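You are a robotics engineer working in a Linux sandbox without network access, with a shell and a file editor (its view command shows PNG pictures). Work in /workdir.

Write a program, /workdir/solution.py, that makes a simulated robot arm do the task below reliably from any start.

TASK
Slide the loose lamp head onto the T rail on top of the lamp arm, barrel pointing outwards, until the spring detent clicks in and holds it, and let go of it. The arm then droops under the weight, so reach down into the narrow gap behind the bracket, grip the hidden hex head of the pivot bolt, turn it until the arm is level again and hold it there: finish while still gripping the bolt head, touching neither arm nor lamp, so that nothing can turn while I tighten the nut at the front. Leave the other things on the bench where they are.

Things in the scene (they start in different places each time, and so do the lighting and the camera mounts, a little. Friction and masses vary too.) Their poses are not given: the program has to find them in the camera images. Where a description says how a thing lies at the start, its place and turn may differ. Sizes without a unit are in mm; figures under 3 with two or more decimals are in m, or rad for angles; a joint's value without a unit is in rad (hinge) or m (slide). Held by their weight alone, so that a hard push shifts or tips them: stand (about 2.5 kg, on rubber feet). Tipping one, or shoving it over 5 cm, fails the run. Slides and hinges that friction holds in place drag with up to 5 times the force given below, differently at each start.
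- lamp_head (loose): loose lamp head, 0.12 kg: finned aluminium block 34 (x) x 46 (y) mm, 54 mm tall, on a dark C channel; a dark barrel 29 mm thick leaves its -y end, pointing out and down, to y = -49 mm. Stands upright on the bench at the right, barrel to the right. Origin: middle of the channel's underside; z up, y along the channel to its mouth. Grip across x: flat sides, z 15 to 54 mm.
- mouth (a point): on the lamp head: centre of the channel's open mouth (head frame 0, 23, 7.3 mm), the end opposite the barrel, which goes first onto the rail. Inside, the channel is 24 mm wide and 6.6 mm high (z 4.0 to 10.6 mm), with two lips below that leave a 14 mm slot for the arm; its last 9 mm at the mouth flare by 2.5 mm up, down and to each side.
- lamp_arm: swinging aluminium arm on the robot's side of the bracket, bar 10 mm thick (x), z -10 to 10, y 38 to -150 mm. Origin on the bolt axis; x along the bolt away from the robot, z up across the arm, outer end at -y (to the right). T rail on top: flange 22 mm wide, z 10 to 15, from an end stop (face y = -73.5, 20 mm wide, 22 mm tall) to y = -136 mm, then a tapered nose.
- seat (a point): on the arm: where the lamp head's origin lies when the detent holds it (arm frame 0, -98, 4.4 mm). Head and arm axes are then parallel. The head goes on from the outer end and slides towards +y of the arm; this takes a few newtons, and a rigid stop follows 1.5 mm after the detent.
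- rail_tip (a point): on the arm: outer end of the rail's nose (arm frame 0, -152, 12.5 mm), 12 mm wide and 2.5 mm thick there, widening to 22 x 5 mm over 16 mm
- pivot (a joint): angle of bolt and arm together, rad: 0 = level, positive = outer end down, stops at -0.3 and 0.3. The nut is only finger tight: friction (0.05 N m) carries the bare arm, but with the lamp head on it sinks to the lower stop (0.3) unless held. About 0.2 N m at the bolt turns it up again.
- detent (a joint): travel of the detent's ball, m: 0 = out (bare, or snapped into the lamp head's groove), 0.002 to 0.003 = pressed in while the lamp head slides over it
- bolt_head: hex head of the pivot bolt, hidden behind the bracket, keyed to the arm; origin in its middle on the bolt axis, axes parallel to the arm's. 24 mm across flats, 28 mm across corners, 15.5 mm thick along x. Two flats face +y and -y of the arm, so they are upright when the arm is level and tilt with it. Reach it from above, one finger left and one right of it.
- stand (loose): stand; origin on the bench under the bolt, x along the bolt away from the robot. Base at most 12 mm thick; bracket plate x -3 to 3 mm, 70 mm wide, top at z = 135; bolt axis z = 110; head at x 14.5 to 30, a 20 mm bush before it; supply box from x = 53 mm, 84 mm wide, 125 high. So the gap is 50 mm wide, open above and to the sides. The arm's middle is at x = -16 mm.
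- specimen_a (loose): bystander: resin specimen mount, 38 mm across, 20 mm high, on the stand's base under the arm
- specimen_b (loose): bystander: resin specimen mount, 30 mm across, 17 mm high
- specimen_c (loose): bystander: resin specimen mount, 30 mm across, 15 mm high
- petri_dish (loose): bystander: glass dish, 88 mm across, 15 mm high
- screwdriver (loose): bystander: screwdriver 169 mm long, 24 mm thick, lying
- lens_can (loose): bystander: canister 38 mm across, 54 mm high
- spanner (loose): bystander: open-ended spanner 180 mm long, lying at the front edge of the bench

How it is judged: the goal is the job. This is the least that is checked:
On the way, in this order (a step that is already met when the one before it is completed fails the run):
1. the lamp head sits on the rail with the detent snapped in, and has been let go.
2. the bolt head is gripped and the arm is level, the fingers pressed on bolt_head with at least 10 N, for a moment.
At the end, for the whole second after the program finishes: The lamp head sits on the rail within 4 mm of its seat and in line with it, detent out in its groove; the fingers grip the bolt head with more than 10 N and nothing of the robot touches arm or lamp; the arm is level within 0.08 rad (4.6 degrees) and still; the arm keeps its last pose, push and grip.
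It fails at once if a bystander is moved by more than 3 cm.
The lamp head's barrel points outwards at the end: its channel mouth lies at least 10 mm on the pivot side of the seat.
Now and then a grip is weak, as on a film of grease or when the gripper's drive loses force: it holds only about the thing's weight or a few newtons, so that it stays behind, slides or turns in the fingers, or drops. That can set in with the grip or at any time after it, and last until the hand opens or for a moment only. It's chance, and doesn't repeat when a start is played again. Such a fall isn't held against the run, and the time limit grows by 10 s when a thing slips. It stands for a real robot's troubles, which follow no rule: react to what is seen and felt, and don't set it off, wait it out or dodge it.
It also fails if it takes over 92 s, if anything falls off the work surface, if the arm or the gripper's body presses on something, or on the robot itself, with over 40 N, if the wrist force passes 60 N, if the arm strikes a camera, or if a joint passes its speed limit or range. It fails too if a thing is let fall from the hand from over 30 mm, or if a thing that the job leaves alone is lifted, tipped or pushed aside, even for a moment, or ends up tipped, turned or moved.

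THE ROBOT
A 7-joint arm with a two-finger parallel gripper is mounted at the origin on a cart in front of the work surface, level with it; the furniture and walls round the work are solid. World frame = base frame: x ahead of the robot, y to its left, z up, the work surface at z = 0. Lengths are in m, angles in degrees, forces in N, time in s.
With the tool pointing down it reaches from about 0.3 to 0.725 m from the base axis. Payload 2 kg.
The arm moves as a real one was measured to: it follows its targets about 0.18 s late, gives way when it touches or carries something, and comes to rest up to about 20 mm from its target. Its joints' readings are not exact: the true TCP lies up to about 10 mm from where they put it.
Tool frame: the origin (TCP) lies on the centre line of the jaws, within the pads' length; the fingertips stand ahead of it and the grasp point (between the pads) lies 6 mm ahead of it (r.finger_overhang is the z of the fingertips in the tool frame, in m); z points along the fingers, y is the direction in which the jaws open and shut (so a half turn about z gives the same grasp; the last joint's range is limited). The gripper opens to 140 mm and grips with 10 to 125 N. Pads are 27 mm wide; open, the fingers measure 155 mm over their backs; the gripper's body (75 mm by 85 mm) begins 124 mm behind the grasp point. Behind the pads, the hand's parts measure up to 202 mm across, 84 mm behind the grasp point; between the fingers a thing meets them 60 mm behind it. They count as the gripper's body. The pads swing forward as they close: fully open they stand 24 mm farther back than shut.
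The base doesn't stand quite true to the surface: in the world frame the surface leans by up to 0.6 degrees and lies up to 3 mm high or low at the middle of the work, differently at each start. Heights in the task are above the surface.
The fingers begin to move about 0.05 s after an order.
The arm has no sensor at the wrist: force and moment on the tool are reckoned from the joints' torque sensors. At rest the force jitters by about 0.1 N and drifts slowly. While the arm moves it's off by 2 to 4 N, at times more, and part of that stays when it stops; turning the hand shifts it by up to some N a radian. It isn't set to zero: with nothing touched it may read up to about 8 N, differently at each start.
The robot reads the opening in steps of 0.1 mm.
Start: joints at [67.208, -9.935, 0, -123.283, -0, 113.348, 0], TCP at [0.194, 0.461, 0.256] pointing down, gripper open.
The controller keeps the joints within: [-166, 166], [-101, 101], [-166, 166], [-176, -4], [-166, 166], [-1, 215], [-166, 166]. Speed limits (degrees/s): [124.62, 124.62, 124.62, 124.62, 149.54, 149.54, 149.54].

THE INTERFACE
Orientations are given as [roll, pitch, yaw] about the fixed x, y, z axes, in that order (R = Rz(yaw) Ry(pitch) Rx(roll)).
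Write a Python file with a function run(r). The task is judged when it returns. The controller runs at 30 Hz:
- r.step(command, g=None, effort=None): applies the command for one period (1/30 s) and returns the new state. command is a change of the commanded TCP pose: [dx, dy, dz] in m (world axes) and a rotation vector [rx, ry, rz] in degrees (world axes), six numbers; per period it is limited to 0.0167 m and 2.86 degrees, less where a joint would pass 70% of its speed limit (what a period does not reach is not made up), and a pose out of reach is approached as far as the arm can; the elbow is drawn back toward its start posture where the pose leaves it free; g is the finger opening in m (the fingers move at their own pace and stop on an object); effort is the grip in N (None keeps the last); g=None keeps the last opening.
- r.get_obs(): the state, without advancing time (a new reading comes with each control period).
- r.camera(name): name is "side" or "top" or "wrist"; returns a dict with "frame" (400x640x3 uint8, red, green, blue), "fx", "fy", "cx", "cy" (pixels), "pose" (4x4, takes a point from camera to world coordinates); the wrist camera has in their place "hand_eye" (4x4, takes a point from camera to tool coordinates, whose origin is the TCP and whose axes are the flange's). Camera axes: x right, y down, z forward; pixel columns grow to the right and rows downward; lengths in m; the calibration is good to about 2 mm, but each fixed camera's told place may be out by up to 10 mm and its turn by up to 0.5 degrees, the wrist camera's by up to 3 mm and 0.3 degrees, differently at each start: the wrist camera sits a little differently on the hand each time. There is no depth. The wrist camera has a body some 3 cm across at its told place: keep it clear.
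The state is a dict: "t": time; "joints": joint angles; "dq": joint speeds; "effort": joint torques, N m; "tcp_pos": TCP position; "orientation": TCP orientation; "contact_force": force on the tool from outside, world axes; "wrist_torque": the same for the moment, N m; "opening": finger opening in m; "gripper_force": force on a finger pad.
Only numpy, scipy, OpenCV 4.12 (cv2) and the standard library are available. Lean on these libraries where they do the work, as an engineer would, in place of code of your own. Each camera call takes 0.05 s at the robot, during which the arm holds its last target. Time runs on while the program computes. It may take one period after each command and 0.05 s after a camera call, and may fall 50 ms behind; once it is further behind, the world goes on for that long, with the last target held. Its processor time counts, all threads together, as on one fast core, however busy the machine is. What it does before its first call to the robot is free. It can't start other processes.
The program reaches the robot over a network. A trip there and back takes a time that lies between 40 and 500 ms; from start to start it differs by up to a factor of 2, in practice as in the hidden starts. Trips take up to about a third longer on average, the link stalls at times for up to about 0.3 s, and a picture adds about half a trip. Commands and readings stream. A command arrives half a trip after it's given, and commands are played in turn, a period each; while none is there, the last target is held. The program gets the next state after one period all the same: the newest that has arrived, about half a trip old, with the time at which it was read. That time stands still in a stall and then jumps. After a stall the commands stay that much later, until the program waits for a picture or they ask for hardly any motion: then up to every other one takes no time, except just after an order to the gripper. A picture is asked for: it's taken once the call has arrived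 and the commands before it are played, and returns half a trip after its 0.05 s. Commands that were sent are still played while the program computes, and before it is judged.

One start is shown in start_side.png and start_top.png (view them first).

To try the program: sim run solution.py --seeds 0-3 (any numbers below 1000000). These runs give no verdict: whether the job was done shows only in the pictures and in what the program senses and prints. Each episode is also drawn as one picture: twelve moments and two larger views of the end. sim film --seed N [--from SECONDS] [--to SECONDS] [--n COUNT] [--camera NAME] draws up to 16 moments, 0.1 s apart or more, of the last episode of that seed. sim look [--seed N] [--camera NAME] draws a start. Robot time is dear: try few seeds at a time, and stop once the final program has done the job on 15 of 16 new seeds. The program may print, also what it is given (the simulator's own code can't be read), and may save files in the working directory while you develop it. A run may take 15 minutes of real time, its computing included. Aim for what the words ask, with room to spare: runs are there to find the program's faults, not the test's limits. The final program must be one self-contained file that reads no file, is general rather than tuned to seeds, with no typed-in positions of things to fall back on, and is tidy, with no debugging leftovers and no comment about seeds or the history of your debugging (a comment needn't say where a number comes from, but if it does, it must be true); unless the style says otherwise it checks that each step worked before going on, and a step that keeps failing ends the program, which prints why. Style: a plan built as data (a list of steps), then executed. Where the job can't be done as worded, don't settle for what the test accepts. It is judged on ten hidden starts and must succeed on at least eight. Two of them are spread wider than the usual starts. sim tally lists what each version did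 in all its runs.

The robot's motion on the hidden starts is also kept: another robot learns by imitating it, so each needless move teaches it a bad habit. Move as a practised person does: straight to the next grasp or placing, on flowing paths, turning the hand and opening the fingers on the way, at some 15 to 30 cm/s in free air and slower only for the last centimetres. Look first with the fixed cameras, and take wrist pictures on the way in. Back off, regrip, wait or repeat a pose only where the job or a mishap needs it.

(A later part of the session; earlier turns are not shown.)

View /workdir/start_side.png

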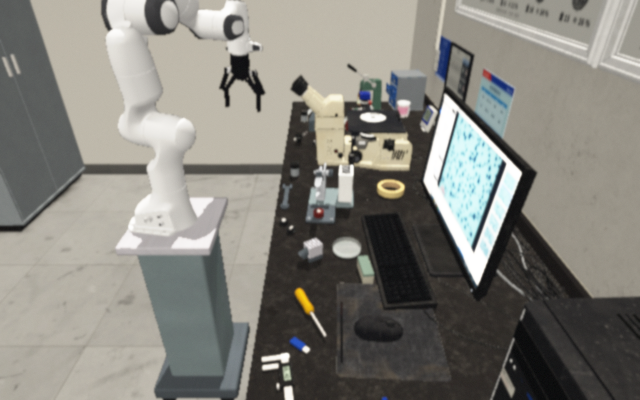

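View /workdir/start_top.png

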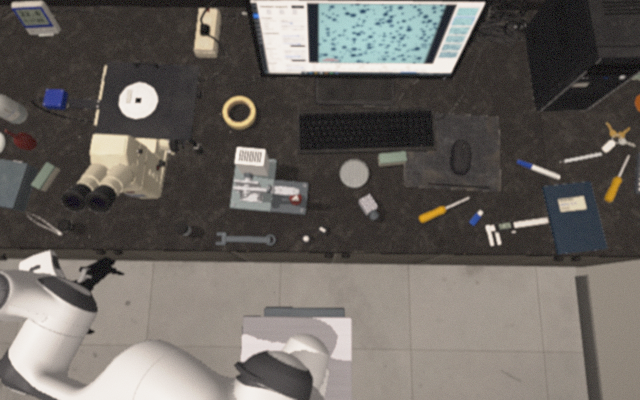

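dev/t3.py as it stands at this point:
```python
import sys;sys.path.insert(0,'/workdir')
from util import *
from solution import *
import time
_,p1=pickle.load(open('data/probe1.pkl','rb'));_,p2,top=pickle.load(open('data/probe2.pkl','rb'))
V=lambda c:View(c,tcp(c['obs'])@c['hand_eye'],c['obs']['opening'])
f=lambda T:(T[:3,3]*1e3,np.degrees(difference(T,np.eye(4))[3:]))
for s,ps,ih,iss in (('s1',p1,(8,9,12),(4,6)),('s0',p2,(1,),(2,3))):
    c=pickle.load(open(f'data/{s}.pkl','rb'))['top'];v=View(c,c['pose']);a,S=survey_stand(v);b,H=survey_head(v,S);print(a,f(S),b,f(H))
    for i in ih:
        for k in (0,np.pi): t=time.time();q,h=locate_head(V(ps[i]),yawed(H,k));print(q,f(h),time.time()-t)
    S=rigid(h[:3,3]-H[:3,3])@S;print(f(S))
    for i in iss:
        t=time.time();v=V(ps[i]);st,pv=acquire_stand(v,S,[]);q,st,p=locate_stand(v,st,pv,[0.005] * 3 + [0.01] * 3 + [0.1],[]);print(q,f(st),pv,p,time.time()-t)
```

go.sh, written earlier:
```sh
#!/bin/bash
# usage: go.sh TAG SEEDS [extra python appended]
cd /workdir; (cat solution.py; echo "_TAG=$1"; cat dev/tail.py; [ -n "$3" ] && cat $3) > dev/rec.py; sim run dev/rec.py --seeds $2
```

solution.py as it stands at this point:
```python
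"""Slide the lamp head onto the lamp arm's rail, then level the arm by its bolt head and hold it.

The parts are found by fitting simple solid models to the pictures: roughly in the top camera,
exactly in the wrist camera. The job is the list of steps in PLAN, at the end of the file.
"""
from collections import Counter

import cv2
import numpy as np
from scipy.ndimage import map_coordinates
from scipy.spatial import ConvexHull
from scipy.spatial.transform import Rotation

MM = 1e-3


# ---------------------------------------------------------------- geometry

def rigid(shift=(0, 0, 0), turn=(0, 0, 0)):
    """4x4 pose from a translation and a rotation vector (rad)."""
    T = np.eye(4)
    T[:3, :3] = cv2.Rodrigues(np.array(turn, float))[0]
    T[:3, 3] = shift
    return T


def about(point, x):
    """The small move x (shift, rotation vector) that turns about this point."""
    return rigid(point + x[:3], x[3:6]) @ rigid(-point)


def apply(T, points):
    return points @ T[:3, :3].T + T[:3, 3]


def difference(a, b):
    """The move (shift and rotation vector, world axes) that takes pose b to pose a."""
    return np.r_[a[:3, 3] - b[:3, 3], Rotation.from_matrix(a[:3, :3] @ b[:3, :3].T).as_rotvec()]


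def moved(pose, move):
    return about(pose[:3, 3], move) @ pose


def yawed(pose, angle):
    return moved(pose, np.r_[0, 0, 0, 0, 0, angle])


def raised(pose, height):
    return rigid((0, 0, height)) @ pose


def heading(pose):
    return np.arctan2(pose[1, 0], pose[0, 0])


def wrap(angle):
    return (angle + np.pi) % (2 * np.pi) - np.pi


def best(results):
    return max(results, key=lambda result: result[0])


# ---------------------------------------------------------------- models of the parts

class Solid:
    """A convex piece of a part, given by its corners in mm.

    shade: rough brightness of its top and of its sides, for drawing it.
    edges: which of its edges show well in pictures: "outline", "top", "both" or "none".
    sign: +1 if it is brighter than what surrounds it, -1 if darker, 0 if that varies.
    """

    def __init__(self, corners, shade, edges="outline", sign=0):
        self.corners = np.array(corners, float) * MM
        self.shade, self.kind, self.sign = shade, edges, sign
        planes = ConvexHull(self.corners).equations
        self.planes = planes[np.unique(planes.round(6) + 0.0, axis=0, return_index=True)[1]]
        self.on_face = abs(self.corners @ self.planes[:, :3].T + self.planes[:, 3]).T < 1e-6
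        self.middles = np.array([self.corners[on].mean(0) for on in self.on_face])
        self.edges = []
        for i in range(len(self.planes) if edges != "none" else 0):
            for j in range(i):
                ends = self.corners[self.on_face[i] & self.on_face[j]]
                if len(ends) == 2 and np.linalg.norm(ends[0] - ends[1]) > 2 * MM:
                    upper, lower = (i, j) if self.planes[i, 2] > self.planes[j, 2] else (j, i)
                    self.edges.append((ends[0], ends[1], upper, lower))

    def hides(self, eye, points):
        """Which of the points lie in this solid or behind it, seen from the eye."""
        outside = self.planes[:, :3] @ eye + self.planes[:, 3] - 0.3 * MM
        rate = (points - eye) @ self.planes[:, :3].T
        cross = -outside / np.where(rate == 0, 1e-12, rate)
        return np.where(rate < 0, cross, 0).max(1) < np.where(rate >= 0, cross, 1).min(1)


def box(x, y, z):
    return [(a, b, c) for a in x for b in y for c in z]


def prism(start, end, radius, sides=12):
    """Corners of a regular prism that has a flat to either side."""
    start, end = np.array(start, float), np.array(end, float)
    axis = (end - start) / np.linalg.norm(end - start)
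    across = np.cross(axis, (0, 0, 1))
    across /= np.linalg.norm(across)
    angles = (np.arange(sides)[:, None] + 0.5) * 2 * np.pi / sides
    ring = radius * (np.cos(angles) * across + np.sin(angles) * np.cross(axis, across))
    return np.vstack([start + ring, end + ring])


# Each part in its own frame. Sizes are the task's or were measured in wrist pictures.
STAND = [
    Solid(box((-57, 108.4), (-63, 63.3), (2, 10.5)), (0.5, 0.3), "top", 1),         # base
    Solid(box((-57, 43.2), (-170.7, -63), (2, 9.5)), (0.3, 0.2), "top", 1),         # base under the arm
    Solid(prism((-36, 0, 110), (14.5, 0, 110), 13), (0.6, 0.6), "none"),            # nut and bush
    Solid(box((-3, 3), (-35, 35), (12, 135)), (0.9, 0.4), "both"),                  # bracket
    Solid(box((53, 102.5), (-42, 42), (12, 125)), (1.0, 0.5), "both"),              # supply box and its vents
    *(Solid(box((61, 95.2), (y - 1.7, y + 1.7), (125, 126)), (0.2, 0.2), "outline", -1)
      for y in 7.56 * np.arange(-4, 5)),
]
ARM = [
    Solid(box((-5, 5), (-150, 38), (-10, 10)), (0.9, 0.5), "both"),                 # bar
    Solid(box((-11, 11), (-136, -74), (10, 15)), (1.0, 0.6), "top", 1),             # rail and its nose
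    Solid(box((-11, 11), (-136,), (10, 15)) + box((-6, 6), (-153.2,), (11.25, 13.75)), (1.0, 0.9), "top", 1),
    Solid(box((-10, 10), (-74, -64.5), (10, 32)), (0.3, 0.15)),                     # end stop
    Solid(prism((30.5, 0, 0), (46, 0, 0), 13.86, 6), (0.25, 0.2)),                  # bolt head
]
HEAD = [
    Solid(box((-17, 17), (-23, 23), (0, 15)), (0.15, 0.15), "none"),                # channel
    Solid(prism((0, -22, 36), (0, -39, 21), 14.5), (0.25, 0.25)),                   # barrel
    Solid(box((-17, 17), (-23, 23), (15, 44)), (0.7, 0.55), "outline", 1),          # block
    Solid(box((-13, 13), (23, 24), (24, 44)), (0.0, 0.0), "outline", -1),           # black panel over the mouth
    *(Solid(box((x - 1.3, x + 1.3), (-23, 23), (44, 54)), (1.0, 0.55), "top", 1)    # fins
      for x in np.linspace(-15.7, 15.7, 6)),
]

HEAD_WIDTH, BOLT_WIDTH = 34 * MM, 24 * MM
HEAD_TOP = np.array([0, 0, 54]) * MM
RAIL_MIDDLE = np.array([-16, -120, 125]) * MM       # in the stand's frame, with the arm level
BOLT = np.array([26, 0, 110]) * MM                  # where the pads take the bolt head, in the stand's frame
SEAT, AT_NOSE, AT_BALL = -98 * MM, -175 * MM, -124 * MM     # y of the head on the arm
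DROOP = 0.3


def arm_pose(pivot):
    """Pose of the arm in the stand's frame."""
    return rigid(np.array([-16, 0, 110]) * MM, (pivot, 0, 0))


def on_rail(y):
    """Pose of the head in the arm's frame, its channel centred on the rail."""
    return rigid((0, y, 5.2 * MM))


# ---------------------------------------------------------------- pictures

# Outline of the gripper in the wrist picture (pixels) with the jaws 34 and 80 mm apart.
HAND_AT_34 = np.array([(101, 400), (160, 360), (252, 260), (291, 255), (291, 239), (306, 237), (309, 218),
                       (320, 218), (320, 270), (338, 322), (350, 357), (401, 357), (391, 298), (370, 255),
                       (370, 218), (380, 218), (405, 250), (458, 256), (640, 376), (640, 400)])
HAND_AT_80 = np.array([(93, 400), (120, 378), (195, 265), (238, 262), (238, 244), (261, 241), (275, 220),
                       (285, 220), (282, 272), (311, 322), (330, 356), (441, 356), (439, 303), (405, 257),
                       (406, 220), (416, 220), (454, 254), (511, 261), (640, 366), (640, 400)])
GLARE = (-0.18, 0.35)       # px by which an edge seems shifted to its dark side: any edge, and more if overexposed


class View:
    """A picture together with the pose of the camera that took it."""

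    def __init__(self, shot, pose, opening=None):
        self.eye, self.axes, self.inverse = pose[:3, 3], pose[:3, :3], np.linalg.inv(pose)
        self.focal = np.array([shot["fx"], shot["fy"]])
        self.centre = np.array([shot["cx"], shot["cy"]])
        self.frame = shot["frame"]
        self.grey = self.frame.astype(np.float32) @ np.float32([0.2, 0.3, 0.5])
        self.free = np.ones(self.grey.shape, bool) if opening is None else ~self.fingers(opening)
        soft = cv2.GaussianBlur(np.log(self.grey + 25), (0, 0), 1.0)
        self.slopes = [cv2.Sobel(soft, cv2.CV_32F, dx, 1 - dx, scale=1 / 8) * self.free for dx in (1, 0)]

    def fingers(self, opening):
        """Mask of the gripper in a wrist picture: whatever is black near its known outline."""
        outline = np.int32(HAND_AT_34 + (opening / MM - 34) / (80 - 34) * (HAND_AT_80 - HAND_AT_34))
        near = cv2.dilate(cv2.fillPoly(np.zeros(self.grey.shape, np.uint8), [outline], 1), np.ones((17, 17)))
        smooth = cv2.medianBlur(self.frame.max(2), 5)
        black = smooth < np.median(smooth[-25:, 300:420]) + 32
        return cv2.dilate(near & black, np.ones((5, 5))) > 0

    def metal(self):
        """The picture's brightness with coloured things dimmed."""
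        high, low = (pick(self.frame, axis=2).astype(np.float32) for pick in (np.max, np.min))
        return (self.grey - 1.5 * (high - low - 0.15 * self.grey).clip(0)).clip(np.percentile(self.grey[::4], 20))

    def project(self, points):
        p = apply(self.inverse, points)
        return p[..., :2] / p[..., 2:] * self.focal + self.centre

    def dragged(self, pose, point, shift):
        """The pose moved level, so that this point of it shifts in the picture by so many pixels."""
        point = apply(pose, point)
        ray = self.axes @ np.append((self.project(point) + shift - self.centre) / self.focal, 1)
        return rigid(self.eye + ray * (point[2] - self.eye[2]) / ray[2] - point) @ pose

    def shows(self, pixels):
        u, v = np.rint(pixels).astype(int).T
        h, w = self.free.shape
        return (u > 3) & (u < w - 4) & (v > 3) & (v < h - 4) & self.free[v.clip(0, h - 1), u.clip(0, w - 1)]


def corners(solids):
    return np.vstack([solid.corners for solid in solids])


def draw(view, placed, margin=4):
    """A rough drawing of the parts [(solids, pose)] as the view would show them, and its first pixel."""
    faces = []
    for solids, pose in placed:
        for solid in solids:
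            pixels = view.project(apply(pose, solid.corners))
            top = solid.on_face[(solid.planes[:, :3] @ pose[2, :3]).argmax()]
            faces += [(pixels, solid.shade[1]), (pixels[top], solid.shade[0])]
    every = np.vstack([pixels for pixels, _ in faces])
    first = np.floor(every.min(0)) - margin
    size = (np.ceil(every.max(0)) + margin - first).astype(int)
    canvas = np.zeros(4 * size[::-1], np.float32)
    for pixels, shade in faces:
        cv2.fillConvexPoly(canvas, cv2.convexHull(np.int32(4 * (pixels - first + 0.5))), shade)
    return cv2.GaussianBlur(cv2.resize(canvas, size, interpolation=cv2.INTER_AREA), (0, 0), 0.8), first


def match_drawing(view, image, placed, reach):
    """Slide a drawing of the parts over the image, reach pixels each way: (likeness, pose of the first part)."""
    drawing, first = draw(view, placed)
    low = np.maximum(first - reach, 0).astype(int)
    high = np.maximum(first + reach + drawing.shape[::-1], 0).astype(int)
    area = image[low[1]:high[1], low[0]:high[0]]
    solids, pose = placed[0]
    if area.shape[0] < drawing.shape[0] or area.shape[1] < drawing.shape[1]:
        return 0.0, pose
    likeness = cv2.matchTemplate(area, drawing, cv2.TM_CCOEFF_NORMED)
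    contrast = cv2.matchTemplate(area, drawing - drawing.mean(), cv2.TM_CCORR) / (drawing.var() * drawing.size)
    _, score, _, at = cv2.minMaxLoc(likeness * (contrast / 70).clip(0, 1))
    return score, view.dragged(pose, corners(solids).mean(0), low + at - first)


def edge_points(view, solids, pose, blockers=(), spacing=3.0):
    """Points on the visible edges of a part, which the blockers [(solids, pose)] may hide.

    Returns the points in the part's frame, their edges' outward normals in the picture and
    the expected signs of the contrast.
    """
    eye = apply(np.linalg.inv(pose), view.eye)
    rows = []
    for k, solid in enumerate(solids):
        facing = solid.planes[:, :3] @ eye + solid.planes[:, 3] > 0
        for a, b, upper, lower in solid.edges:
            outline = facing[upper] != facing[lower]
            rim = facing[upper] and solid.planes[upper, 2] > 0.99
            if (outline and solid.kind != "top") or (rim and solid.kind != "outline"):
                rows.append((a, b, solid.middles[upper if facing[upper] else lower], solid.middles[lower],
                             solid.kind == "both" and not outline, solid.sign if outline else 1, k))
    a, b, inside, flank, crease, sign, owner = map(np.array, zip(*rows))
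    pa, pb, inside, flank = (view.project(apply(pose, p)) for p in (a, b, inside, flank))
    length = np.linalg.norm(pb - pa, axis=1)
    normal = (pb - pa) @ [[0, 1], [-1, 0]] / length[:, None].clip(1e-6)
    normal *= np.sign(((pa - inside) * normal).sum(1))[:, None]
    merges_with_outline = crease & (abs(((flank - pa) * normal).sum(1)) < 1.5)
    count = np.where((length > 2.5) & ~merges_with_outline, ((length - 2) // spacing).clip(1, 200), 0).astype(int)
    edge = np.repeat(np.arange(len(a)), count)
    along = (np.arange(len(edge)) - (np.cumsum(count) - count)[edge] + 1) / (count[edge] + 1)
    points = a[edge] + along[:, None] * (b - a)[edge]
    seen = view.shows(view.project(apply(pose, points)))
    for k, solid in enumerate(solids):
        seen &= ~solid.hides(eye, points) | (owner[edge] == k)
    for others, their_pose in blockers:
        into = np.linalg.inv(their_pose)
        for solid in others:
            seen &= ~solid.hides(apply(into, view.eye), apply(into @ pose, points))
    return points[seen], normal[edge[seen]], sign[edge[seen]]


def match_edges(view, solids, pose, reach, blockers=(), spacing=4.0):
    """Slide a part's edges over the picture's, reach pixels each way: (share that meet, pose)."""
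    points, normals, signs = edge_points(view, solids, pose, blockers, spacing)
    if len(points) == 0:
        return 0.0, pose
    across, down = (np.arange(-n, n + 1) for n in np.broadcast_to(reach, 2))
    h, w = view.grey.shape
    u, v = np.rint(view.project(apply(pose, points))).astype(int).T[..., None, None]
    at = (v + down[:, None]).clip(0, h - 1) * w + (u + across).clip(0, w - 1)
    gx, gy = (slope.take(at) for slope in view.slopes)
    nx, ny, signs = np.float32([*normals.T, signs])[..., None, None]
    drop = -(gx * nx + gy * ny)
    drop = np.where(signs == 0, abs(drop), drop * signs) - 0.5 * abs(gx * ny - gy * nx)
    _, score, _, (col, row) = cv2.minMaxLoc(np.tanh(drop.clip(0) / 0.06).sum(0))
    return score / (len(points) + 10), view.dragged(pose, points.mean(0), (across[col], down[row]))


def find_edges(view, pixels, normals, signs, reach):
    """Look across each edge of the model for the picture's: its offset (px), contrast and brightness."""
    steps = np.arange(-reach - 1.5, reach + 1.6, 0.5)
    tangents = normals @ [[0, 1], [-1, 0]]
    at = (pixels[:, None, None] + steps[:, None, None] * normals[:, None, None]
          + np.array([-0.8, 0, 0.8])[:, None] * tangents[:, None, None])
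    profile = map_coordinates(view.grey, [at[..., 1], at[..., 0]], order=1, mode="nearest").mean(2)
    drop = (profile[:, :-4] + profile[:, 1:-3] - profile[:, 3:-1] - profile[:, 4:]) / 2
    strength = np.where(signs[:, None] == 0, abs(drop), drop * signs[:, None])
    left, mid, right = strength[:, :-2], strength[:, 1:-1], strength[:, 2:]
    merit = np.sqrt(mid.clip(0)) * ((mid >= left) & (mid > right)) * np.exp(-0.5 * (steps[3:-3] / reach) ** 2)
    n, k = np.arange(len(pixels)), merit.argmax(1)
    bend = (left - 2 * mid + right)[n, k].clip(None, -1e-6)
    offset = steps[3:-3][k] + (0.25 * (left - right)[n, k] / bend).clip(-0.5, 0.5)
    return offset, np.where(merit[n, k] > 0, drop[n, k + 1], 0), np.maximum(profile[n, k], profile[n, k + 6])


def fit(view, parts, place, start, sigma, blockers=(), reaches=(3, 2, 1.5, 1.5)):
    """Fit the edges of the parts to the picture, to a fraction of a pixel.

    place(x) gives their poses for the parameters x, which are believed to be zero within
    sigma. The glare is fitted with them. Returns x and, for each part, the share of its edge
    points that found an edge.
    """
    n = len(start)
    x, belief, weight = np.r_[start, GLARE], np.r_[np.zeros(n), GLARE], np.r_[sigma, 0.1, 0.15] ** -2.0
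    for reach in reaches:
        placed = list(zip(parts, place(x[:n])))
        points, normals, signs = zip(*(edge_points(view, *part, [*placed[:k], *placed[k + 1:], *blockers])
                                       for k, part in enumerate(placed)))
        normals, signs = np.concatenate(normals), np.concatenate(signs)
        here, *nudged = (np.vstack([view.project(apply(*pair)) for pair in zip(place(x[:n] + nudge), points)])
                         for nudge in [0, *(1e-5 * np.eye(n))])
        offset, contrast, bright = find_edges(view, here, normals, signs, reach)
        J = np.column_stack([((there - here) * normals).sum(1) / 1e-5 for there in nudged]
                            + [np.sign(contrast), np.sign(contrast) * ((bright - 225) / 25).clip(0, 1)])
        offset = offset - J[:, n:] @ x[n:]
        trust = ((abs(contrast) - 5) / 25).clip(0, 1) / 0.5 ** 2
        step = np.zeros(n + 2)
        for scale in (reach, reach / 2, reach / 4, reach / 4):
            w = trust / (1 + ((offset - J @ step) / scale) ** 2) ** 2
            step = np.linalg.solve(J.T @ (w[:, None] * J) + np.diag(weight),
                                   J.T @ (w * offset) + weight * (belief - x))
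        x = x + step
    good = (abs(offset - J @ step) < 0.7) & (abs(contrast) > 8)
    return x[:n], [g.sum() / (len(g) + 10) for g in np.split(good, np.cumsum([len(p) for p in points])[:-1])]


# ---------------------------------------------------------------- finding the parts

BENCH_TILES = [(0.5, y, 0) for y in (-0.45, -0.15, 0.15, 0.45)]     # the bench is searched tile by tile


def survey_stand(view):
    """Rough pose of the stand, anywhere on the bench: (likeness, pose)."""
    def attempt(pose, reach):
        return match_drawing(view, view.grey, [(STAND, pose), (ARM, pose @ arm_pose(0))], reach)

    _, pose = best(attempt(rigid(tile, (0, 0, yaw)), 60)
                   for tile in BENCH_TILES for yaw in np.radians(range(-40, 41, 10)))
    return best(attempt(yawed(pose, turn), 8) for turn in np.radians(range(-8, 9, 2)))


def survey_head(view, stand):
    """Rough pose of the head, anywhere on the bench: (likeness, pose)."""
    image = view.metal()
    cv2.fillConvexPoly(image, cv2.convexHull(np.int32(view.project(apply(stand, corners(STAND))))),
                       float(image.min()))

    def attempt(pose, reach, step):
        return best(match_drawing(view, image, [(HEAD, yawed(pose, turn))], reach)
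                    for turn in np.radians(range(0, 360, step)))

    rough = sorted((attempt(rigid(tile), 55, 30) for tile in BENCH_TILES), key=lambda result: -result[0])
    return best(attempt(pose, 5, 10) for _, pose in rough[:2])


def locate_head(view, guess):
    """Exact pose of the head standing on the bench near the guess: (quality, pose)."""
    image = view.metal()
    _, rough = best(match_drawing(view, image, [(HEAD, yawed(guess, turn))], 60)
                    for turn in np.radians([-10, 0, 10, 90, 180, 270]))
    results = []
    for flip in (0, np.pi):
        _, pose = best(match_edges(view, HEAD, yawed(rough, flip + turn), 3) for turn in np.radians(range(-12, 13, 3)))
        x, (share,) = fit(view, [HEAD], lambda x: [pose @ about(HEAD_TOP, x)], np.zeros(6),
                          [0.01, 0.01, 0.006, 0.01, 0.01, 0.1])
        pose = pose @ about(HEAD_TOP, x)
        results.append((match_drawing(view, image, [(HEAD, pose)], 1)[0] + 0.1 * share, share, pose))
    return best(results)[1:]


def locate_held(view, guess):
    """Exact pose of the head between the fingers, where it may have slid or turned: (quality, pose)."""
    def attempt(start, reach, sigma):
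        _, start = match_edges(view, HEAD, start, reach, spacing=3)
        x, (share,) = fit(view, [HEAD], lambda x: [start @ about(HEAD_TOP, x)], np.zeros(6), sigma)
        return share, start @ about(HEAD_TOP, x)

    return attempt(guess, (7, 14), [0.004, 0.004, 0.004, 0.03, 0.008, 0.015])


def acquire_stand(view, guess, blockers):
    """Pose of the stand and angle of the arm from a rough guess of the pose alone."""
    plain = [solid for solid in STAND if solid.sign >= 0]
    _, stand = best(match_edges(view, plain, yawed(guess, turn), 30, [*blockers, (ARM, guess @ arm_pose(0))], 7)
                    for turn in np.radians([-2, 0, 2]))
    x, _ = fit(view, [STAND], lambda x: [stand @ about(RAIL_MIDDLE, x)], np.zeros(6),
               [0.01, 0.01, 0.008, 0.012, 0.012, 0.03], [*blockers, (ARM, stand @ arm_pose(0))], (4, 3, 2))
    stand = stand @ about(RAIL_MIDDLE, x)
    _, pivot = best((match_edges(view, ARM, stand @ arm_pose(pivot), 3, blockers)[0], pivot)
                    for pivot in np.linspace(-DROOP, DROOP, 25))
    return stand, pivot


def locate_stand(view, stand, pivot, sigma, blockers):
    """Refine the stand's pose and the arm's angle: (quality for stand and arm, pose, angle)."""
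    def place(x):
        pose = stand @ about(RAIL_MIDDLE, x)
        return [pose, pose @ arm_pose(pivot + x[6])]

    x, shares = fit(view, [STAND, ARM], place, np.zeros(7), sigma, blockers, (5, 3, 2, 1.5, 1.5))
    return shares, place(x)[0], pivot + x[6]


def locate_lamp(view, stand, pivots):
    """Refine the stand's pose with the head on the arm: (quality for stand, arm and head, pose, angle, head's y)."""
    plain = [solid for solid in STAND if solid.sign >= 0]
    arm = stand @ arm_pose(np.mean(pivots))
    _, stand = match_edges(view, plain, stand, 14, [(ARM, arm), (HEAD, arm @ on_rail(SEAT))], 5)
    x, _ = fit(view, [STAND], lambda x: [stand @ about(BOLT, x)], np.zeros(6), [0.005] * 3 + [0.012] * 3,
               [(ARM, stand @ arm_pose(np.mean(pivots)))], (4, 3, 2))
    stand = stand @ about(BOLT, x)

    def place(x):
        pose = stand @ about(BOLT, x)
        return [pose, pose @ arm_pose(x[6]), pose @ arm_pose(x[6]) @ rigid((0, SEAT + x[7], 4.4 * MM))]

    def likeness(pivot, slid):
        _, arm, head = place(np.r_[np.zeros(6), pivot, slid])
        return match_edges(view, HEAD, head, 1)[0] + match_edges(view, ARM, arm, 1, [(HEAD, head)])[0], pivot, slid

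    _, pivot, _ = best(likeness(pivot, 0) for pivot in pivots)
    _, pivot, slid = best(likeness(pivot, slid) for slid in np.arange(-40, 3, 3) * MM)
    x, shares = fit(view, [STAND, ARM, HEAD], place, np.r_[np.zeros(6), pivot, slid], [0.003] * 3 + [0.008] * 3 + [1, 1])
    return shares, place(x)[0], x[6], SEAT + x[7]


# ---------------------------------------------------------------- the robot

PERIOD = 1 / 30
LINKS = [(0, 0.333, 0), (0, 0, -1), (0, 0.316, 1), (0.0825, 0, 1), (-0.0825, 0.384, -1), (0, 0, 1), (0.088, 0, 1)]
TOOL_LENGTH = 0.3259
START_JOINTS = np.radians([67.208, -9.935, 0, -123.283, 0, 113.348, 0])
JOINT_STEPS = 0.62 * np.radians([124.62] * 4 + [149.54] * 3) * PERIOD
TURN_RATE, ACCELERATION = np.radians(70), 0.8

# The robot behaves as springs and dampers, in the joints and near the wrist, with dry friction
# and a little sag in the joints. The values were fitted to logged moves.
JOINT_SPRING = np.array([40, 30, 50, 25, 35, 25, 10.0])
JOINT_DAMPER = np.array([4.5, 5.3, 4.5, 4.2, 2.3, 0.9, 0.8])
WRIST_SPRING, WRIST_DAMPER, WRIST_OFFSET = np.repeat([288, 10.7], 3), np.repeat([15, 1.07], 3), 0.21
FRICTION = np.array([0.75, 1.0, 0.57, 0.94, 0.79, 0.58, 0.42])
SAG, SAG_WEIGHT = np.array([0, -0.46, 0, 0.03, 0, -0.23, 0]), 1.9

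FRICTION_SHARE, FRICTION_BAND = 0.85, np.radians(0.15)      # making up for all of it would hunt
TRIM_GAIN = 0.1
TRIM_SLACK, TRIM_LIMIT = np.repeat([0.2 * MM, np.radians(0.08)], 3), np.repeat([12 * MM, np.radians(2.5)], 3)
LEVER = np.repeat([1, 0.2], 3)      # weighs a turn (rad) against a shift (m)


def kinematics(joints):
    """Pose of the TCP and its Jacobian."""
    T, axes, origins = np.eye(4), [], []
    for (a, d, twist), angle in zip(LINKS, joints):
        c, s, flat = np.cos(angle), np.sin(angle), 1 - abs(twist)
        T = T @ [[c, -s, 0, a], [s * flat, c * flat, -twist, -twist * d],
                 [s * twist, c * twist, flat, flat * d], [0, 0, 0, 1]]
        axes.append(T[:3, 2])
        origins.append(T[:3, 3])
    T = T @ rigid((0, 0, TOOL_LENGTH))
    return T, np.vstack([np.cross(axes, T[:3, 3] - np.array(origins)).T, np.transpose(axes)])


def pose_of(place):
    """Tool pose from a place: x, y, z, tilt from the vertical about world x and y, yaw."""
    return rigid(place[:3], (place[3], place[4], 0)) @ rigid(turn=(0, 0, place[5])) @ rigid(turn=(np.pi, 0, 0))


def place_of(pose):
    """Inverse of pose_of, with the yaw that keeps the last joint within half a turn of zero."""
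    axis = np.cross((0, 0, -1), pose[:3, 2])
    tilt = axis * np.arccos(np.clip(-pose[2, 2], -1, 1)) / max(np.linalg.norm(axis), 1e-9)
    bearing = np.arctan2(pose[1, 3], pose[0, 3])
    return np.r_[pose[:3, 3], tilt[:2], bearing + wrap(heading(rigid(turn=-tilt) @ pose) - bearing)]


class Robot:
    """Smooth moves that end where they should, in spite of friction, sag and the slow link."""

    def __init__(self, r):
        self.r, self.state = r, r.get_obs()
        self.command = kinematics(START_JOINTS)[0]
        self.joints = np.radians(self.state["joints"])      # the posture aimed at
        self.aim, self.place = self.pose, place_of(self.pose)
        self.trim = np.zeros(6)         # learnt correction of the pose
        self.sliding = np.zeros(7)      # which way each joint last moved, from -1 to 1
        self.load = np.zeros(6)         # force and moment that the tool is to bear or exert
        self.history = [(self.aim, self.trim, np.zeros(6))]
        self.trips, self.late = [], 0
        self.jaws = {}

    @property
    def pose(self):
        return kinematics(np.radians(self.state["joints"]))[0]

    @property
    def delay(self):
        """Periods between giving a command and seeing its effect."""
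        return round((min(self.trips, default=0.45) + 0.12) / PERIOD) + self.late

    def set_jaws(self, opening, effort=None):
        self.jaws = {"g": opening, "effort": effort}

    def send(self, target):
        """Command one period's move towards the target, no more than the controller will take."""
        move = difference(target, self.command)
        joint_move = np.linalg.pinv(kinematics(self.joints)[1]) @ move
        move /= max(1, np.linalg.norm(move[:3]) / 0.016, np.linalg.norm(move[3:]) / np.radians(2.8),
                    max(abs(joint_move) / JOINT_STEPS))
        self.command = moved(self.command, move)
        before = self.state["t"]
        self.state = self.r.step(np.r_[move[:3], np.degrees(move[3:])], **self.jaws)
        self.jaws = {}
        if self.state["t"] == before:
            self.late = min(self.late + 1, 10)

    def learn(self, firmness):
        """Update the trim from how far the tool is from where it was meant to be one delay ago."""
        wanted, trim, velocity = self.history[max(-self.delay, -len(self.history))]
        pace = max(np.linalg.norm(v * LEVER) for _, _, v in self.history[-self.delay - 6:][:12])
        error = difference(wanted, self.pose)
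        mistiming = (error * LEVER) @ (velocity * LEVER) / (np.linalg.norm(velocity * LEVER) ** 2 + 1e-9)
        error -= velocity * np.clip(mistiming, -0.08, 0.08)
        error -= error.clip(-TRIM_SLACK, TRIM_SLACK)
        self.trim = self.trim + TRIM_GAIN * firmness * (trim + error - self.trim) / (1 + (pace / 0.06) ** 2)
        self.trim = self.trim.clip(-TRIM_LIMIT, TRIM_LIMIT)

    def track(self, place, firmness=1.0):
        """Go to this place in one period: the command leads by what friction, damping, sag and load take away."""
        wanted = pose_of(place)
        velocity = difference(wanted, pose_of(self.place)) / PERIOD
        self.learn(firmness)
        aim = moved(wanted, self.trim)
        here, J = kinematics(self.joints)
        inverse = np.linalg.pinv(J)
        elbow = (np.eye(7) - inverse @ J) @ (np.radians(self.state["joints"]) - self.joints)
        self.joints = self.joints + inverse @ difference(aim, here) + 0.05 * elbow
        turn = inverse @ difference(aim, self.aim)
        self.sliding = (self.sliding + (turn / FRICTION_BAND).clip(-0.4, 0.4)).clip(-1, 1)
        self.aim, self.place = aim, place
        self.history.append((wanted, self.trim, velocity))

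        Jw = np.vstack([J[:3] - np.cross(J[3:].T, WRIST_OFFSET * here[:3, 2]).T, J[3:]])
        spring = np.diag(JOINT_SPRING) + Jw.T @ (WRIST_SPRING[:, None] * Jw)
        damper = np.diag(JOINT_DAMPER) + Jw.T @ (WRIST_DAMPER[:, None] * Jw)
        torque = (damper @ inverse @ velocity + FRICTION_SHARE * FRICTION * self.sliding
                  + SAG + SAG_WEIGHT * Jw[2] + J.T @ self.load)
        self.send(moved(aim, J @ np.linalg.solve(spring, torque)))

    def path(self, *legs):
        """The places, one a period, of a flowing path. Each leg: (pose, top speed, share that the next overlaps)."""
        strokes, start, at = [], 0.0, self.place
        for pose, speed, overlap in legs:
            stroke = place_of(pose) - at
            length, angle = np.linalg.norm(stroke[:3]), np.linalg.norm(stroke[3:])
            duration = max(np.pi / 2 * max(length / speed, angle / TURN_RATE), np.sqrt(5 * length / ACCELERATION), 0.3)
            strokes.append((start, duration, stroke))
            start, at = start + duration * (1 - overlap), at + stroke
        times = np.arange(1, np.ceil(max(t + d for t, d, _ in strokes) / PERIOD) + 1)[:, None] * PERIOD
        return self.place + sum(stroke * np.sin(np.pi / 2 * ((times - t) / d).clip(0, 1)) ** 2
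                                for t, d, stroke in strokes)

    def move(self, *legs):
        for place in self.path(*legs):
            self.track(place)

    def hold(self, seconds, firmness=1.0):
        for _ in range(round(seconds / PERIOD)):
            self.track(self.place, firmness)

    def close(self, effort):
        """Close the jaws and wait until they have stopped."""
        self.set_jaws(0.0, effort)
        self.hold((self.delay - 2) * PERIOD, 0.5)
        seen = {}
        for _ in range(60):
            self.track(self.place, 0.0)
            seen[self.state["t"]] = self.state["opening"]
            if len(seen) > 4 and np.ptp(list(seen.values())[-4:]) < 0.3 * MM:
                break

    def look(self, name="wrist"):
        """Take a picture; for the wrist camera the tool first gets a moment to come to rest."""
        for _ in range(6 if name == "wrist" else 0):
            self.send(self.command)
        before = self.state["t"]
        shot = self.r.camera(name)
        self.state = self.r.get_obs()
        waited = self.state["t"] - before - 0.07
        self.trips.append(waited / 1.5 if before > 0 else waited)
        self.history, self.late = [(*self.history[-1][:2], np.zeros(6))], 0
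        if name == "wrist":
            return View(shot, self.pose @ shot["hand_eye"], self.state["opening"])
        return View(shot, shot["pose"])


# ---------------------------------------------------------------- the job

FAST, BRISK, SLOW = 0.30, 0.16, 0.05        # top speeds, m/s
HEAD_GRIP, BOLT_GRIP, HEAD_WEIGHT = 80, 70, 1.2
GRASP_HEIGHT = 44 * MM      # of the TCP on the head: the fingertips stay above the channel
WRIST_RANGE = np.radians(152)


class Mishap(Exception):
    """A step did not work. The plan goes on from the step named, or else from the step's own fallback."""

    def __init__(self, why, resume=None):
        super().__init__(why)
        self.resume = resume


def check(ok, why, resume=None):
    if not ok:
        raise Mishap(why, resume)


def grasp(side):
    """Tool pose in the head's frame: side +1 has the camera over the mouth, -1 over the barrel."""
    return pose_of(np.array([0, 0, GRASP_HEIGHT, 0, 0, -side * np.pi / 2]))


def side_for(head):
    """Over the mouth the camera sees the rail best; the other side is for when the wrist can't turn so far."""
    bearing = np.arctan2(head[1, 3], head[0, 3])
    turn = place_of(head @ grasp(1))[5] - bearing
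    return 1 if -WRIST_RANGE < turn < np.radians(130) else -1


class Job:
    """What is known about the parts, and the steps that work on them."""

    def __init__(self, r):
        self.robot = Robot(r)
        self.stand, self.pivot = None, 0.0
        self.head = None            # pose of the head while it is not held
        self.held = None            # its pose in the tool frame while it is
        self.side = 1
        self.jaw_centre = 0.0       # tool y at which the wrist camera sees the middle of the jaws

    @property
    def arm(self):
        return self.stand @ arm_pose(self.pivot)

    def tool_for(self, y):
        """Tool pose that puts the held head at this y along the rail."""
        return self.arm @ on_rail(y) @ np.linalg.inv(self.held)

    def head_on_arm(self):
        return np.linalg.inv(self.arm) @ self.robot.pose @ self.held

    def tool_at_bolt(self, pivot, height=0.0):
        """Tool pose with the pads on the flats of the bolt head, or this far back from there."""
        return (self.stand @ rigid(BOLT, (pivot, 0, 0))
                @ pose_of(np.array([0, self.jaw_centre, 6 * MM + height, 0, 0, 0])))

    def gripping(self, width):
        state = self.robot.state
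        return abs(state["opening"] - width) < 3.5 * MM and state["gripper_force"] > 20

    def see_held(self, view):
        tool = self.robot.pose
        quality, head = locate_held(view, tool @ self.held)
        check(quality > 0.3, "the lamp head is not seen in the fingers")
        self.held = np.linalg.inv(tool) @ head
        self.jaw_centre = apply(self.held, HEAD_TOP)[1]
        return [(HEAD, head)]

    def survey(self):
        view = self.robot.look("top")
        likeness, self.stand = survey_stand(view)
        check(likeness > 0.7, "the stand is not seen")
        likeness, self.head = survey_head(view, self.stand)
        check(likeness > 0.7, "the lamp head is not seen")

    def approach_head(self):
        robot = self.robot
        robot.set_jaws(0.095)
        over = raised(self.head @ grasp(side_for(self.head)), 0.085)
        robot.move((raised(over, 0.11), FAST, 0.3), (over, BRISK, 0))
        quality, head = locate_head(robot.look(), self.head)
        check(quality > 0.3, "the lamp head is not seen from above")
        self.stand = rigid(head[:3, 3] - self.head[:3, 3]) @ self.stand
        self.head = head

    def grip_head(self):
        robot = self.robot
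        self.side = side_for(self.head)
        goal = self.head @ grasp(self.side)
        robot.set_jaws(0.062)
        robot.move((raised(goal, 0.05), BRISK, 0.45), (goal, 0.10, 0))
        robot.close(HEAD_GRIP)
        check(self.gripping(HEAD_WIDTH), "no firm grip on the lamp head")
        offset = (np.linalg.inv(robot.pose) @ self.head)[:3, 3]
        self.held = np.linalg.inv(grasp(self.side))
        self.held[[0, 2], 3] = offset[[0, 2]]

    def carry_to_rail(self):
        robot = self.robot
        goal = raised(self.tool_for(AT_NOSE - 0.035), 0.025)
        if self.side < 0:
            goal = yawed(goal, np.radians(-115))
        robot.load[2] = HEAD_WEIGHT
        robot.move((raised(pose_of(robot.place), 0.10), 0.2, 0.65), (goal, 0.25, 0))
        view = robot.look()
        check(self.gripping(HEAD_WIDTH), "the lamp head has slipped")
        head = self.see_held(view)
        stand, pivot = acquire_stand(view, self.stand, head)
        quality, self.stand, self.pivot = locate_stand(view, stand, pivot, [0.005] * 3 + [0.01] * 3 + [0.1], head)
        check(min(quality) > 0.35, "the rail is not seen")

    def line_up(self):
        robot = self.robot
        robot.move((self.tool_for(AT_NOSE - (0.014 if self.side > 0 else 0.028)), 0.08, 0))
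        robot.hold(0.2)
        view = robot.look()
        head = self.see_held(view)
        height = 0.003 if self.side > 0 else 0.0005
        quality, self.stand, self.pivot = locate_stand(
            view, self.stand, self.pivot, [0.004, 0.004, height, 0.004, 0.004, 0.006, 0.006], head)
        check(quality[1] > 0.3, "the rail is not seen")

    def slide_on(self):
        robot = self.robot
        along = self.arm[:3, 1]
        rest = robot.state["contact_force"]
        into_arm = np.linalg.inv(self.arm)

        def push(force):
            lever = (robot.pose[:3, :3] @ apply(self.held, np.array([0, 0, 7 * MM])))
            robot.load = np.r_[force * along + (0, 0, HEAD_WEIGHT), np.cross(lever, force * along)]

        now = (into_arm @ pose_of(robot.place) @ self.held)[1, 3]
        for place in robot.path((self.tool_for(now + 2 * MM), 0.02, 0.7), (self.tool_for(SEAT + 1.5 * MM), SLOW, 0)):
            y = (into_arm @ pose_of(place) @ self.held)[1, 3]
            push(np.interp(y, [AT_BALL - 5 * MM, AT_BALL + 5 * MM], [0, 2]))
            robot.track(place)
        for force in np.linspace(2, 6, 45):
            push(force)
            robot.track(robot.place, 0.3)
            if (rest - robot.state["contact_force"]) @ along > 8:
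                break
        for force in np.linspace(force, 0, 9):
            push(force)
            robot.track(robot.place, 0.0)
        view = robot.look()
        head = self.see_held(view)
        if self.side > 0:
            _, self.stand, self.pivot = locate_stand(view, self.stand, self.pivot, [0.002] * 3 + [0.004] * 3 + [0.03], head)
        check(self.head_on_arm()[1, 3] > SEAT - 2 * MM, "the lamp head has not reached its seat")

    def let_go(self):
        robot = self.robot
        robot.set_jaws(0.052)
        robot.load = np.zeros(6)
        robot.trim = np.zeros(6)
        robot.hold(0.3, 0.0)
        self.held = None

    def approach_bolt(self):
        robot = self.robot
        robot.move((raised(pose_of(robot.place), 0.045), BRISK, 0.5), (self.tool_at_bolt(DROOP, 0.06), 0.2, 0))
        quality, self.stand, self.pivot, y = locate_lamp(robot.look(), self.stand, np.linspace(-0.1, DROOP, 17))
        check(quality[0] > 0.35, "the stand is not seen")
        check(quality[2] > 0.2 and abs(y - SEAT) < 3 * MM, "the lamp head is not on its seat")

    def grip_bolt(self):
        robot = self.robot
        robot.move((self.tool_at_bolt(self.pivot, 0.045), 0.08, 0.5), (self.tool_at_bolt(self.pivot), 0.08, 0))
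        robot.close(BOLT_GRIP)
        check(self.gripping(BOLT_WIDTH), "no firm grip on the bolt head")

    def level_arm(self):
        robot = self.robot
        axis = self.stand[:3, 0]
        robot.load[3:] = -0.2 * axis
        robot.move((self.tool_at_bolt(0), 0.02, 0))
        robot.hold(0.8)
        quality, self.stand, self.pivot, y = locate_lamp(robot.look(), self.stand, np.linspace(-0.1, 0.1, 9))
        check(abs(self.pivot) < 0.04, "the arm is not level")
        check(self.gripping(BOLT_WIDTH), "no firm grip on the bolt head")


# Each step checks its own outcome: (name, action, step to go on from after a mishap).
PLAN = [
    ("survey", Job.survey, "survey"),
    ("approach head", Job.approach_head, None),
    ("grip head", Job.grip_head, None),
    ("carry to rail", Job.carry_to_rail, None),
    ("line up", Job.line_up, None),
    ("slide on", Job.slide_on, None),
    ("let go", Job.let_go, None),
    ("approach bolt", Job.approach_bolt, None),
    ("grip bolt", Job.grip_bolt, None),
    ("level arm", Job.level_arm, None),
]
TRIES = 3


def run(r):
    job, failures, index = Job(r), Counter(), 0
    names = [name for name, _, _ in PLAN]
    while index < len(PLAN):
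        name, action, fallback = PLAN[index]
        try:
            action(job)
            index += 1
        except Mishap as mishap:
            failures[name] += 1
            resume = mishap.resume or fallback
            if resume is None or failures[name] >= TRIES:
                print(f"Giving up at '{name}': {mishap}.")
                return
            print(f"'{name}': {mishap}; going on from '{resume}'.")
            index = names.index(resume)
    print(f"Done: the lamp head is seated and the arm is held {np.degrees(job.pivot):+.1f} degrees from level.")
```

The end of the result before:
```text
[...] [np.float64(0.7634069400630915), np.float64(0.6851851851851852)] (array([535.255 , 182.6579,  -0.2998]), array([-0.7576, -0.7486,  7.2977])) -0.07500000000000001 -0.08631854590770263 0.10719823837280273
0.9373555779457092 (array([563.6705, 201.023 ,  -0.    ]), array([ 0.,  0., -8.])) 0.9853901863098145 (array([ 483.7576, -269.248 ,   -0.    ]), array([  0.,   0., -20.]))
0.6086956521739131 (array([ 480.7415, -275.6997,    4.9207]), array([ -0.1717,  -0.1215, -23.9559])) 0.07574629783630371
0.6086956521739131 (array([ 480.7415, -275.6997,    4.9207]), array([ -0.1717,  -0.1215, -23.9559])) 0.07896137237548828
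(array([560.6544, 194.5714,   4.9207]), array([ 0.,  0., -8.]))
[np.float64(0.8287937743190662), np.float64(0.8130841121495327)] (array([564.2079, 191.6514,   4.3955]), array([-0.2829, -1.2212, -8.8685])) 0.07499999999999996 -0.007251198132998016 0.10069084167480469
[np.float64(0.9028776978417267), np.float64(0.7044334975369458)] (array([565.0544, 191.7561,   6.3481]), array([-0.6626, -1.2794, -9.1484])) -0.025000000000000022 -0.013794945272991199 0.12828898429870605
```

```bash
cd /workdir; sed -i 's/arm_pose(pivot), 3, blockers)/arm_pose(pivot), 1, blockers)/' solution.py; (cd dev; python3 t3.py | grep float); dev/go.sh 1 0
```

```text
[np.float64(0.932), np.float64(0.6928571428571428)] (array([535.8479, 181.4075,   1.4965]), array([-0.9145, -0.8013,  7.0365])) -0.025000000000000022 -0.0783806866339006 0.1064300537109375
[np.float64(0.7634069400630915), np.float64(0.6851851851851852)] (array([535.255 , 182.6579,  -0.2998]), array([-0.7576, -0.7486,  7.2977])) -0.07500000000000001 -0.08631854590770263 0.10529971122741699
[np.float64(0.8287937743190662), np.float64(0.8130841121495327)] (array([564.2079, 191.6514,   4.3955]), array([-0.2829, -1.2212, -8.8685])) 0.07499999999999996 -0.007251198132998016 0.10437870025634766
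[np.float64(0.9028776978417267), np.float64(0.7044334975369458)] (array([565.0544, 191.7561,   6.3481]), array([-0.6626, -1.2794, -9.1484])) -0.025000000000000022 -0.013794945272991199 0.11620426177978516
seed 0: ran (23.82 s, 0.74 s of it while the program computed)
  peaks (forces smoothed over 0.04 s; joint_speed as a share of its limit): {'wrist_N': 8.16, 'joint_speed': 0.53}
  printed:
          survey_stand (0.9374, <[563.7 201.   -0. ] [ 0.  0. -8.]>)
          survey_head (0.9854, <[ 483.8 -269.2   -0. ] [  0.   0. -20.]>)
      0.5 survey open 139.9 gf 0 F [ 1.8  1.9 -3.8] 
          locate_head (0.5119, <[ 480.4 -273.8    6.2] [ -0.2   0.2 -24.3]>)
      5.8 approach head open 95.1 gf 0 F [ -1.4 -13.7  -4.5] 
      7.7 grip head open 31.8 gf 81 F [ -1. -13.  -6.] held [ 1.73 -0.   42.28] on arm <[   1.  -476.4 -110. ] [ -0.2   0.3 -16.4]>
          locate_held (0.5673, <[515.   -6.9 150.2] [-1.3 -0.2 -7.5]>)
          acquire_stand (<[564.4 191.4   5.1] [-1.  -0.5 -9. ]>, 0.05)
          locate_stand ((0.8128, 0.7712), <[564.4 191.3   5. ] [-0.6 -1.2 -9. ]>, 0.002127)
     10.6 carry to rail open 31.8 gf 81 F [  0.5 -13.4  -5.5] held [ 1.52 -0.08 42.21] on arm <[   1.2 -204.7   34.2] [-0.9  0.9  1.5]>
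          locate_held (0.5652, <[515.3   8.  118.2] [-0.8 -1.  -8.9]>)
          locate_stand ((0.8185, 0.8088), <[563.8 193.9   5.5] [-0.5 -1.2 -8.7]>, 0.0009611)
     12.6 line up open 31.8 gf 81 F [  0.3 -12.4  -5.3] held [ 1.64 -0.13 42.37] on arm <[  -1.3 -191.9    1.9] [-0.3  0.2 -0.2]>
          locate_held (0.634, <[530.5 100.3 121.4] [-0.9 -1.2 -8.6]>)
          locate_stand ((0.91, 0.3906), <[563.8 193.9   6.7] [-0.4 -1.2 -8.9]>, 0.00507)
     18.4 slide on open 31.8 gf 81 F [  0.5 -15.3  -5.1] held [ 1.73 -0.07 41.68] on arm <[ -0.  -98.3   5. ] [-0.7 -0.1  0.3]>
     18.8 let go open 31.8 gf 81 F [  0.4 -15.3  -5.1] 
          locate_lamp ((0.8684, 0.5952, 0.4888), <[563.5 194.6   6.9] [-0.5 -1.4 -9. ]>, 0.2814, -0.1023)
     22.1 approach bolt open 52.0 gf 0 F [ 7.8 -4.6 -3.3] 
    Giving up at 'approach bolt': the lamp head is not on its seat.
    /workdir/dev/data/run_1_8868.pkl trip 0.45
seed 0 drawn, picture: /workdir/pics/film_5_0.png
1 run
```

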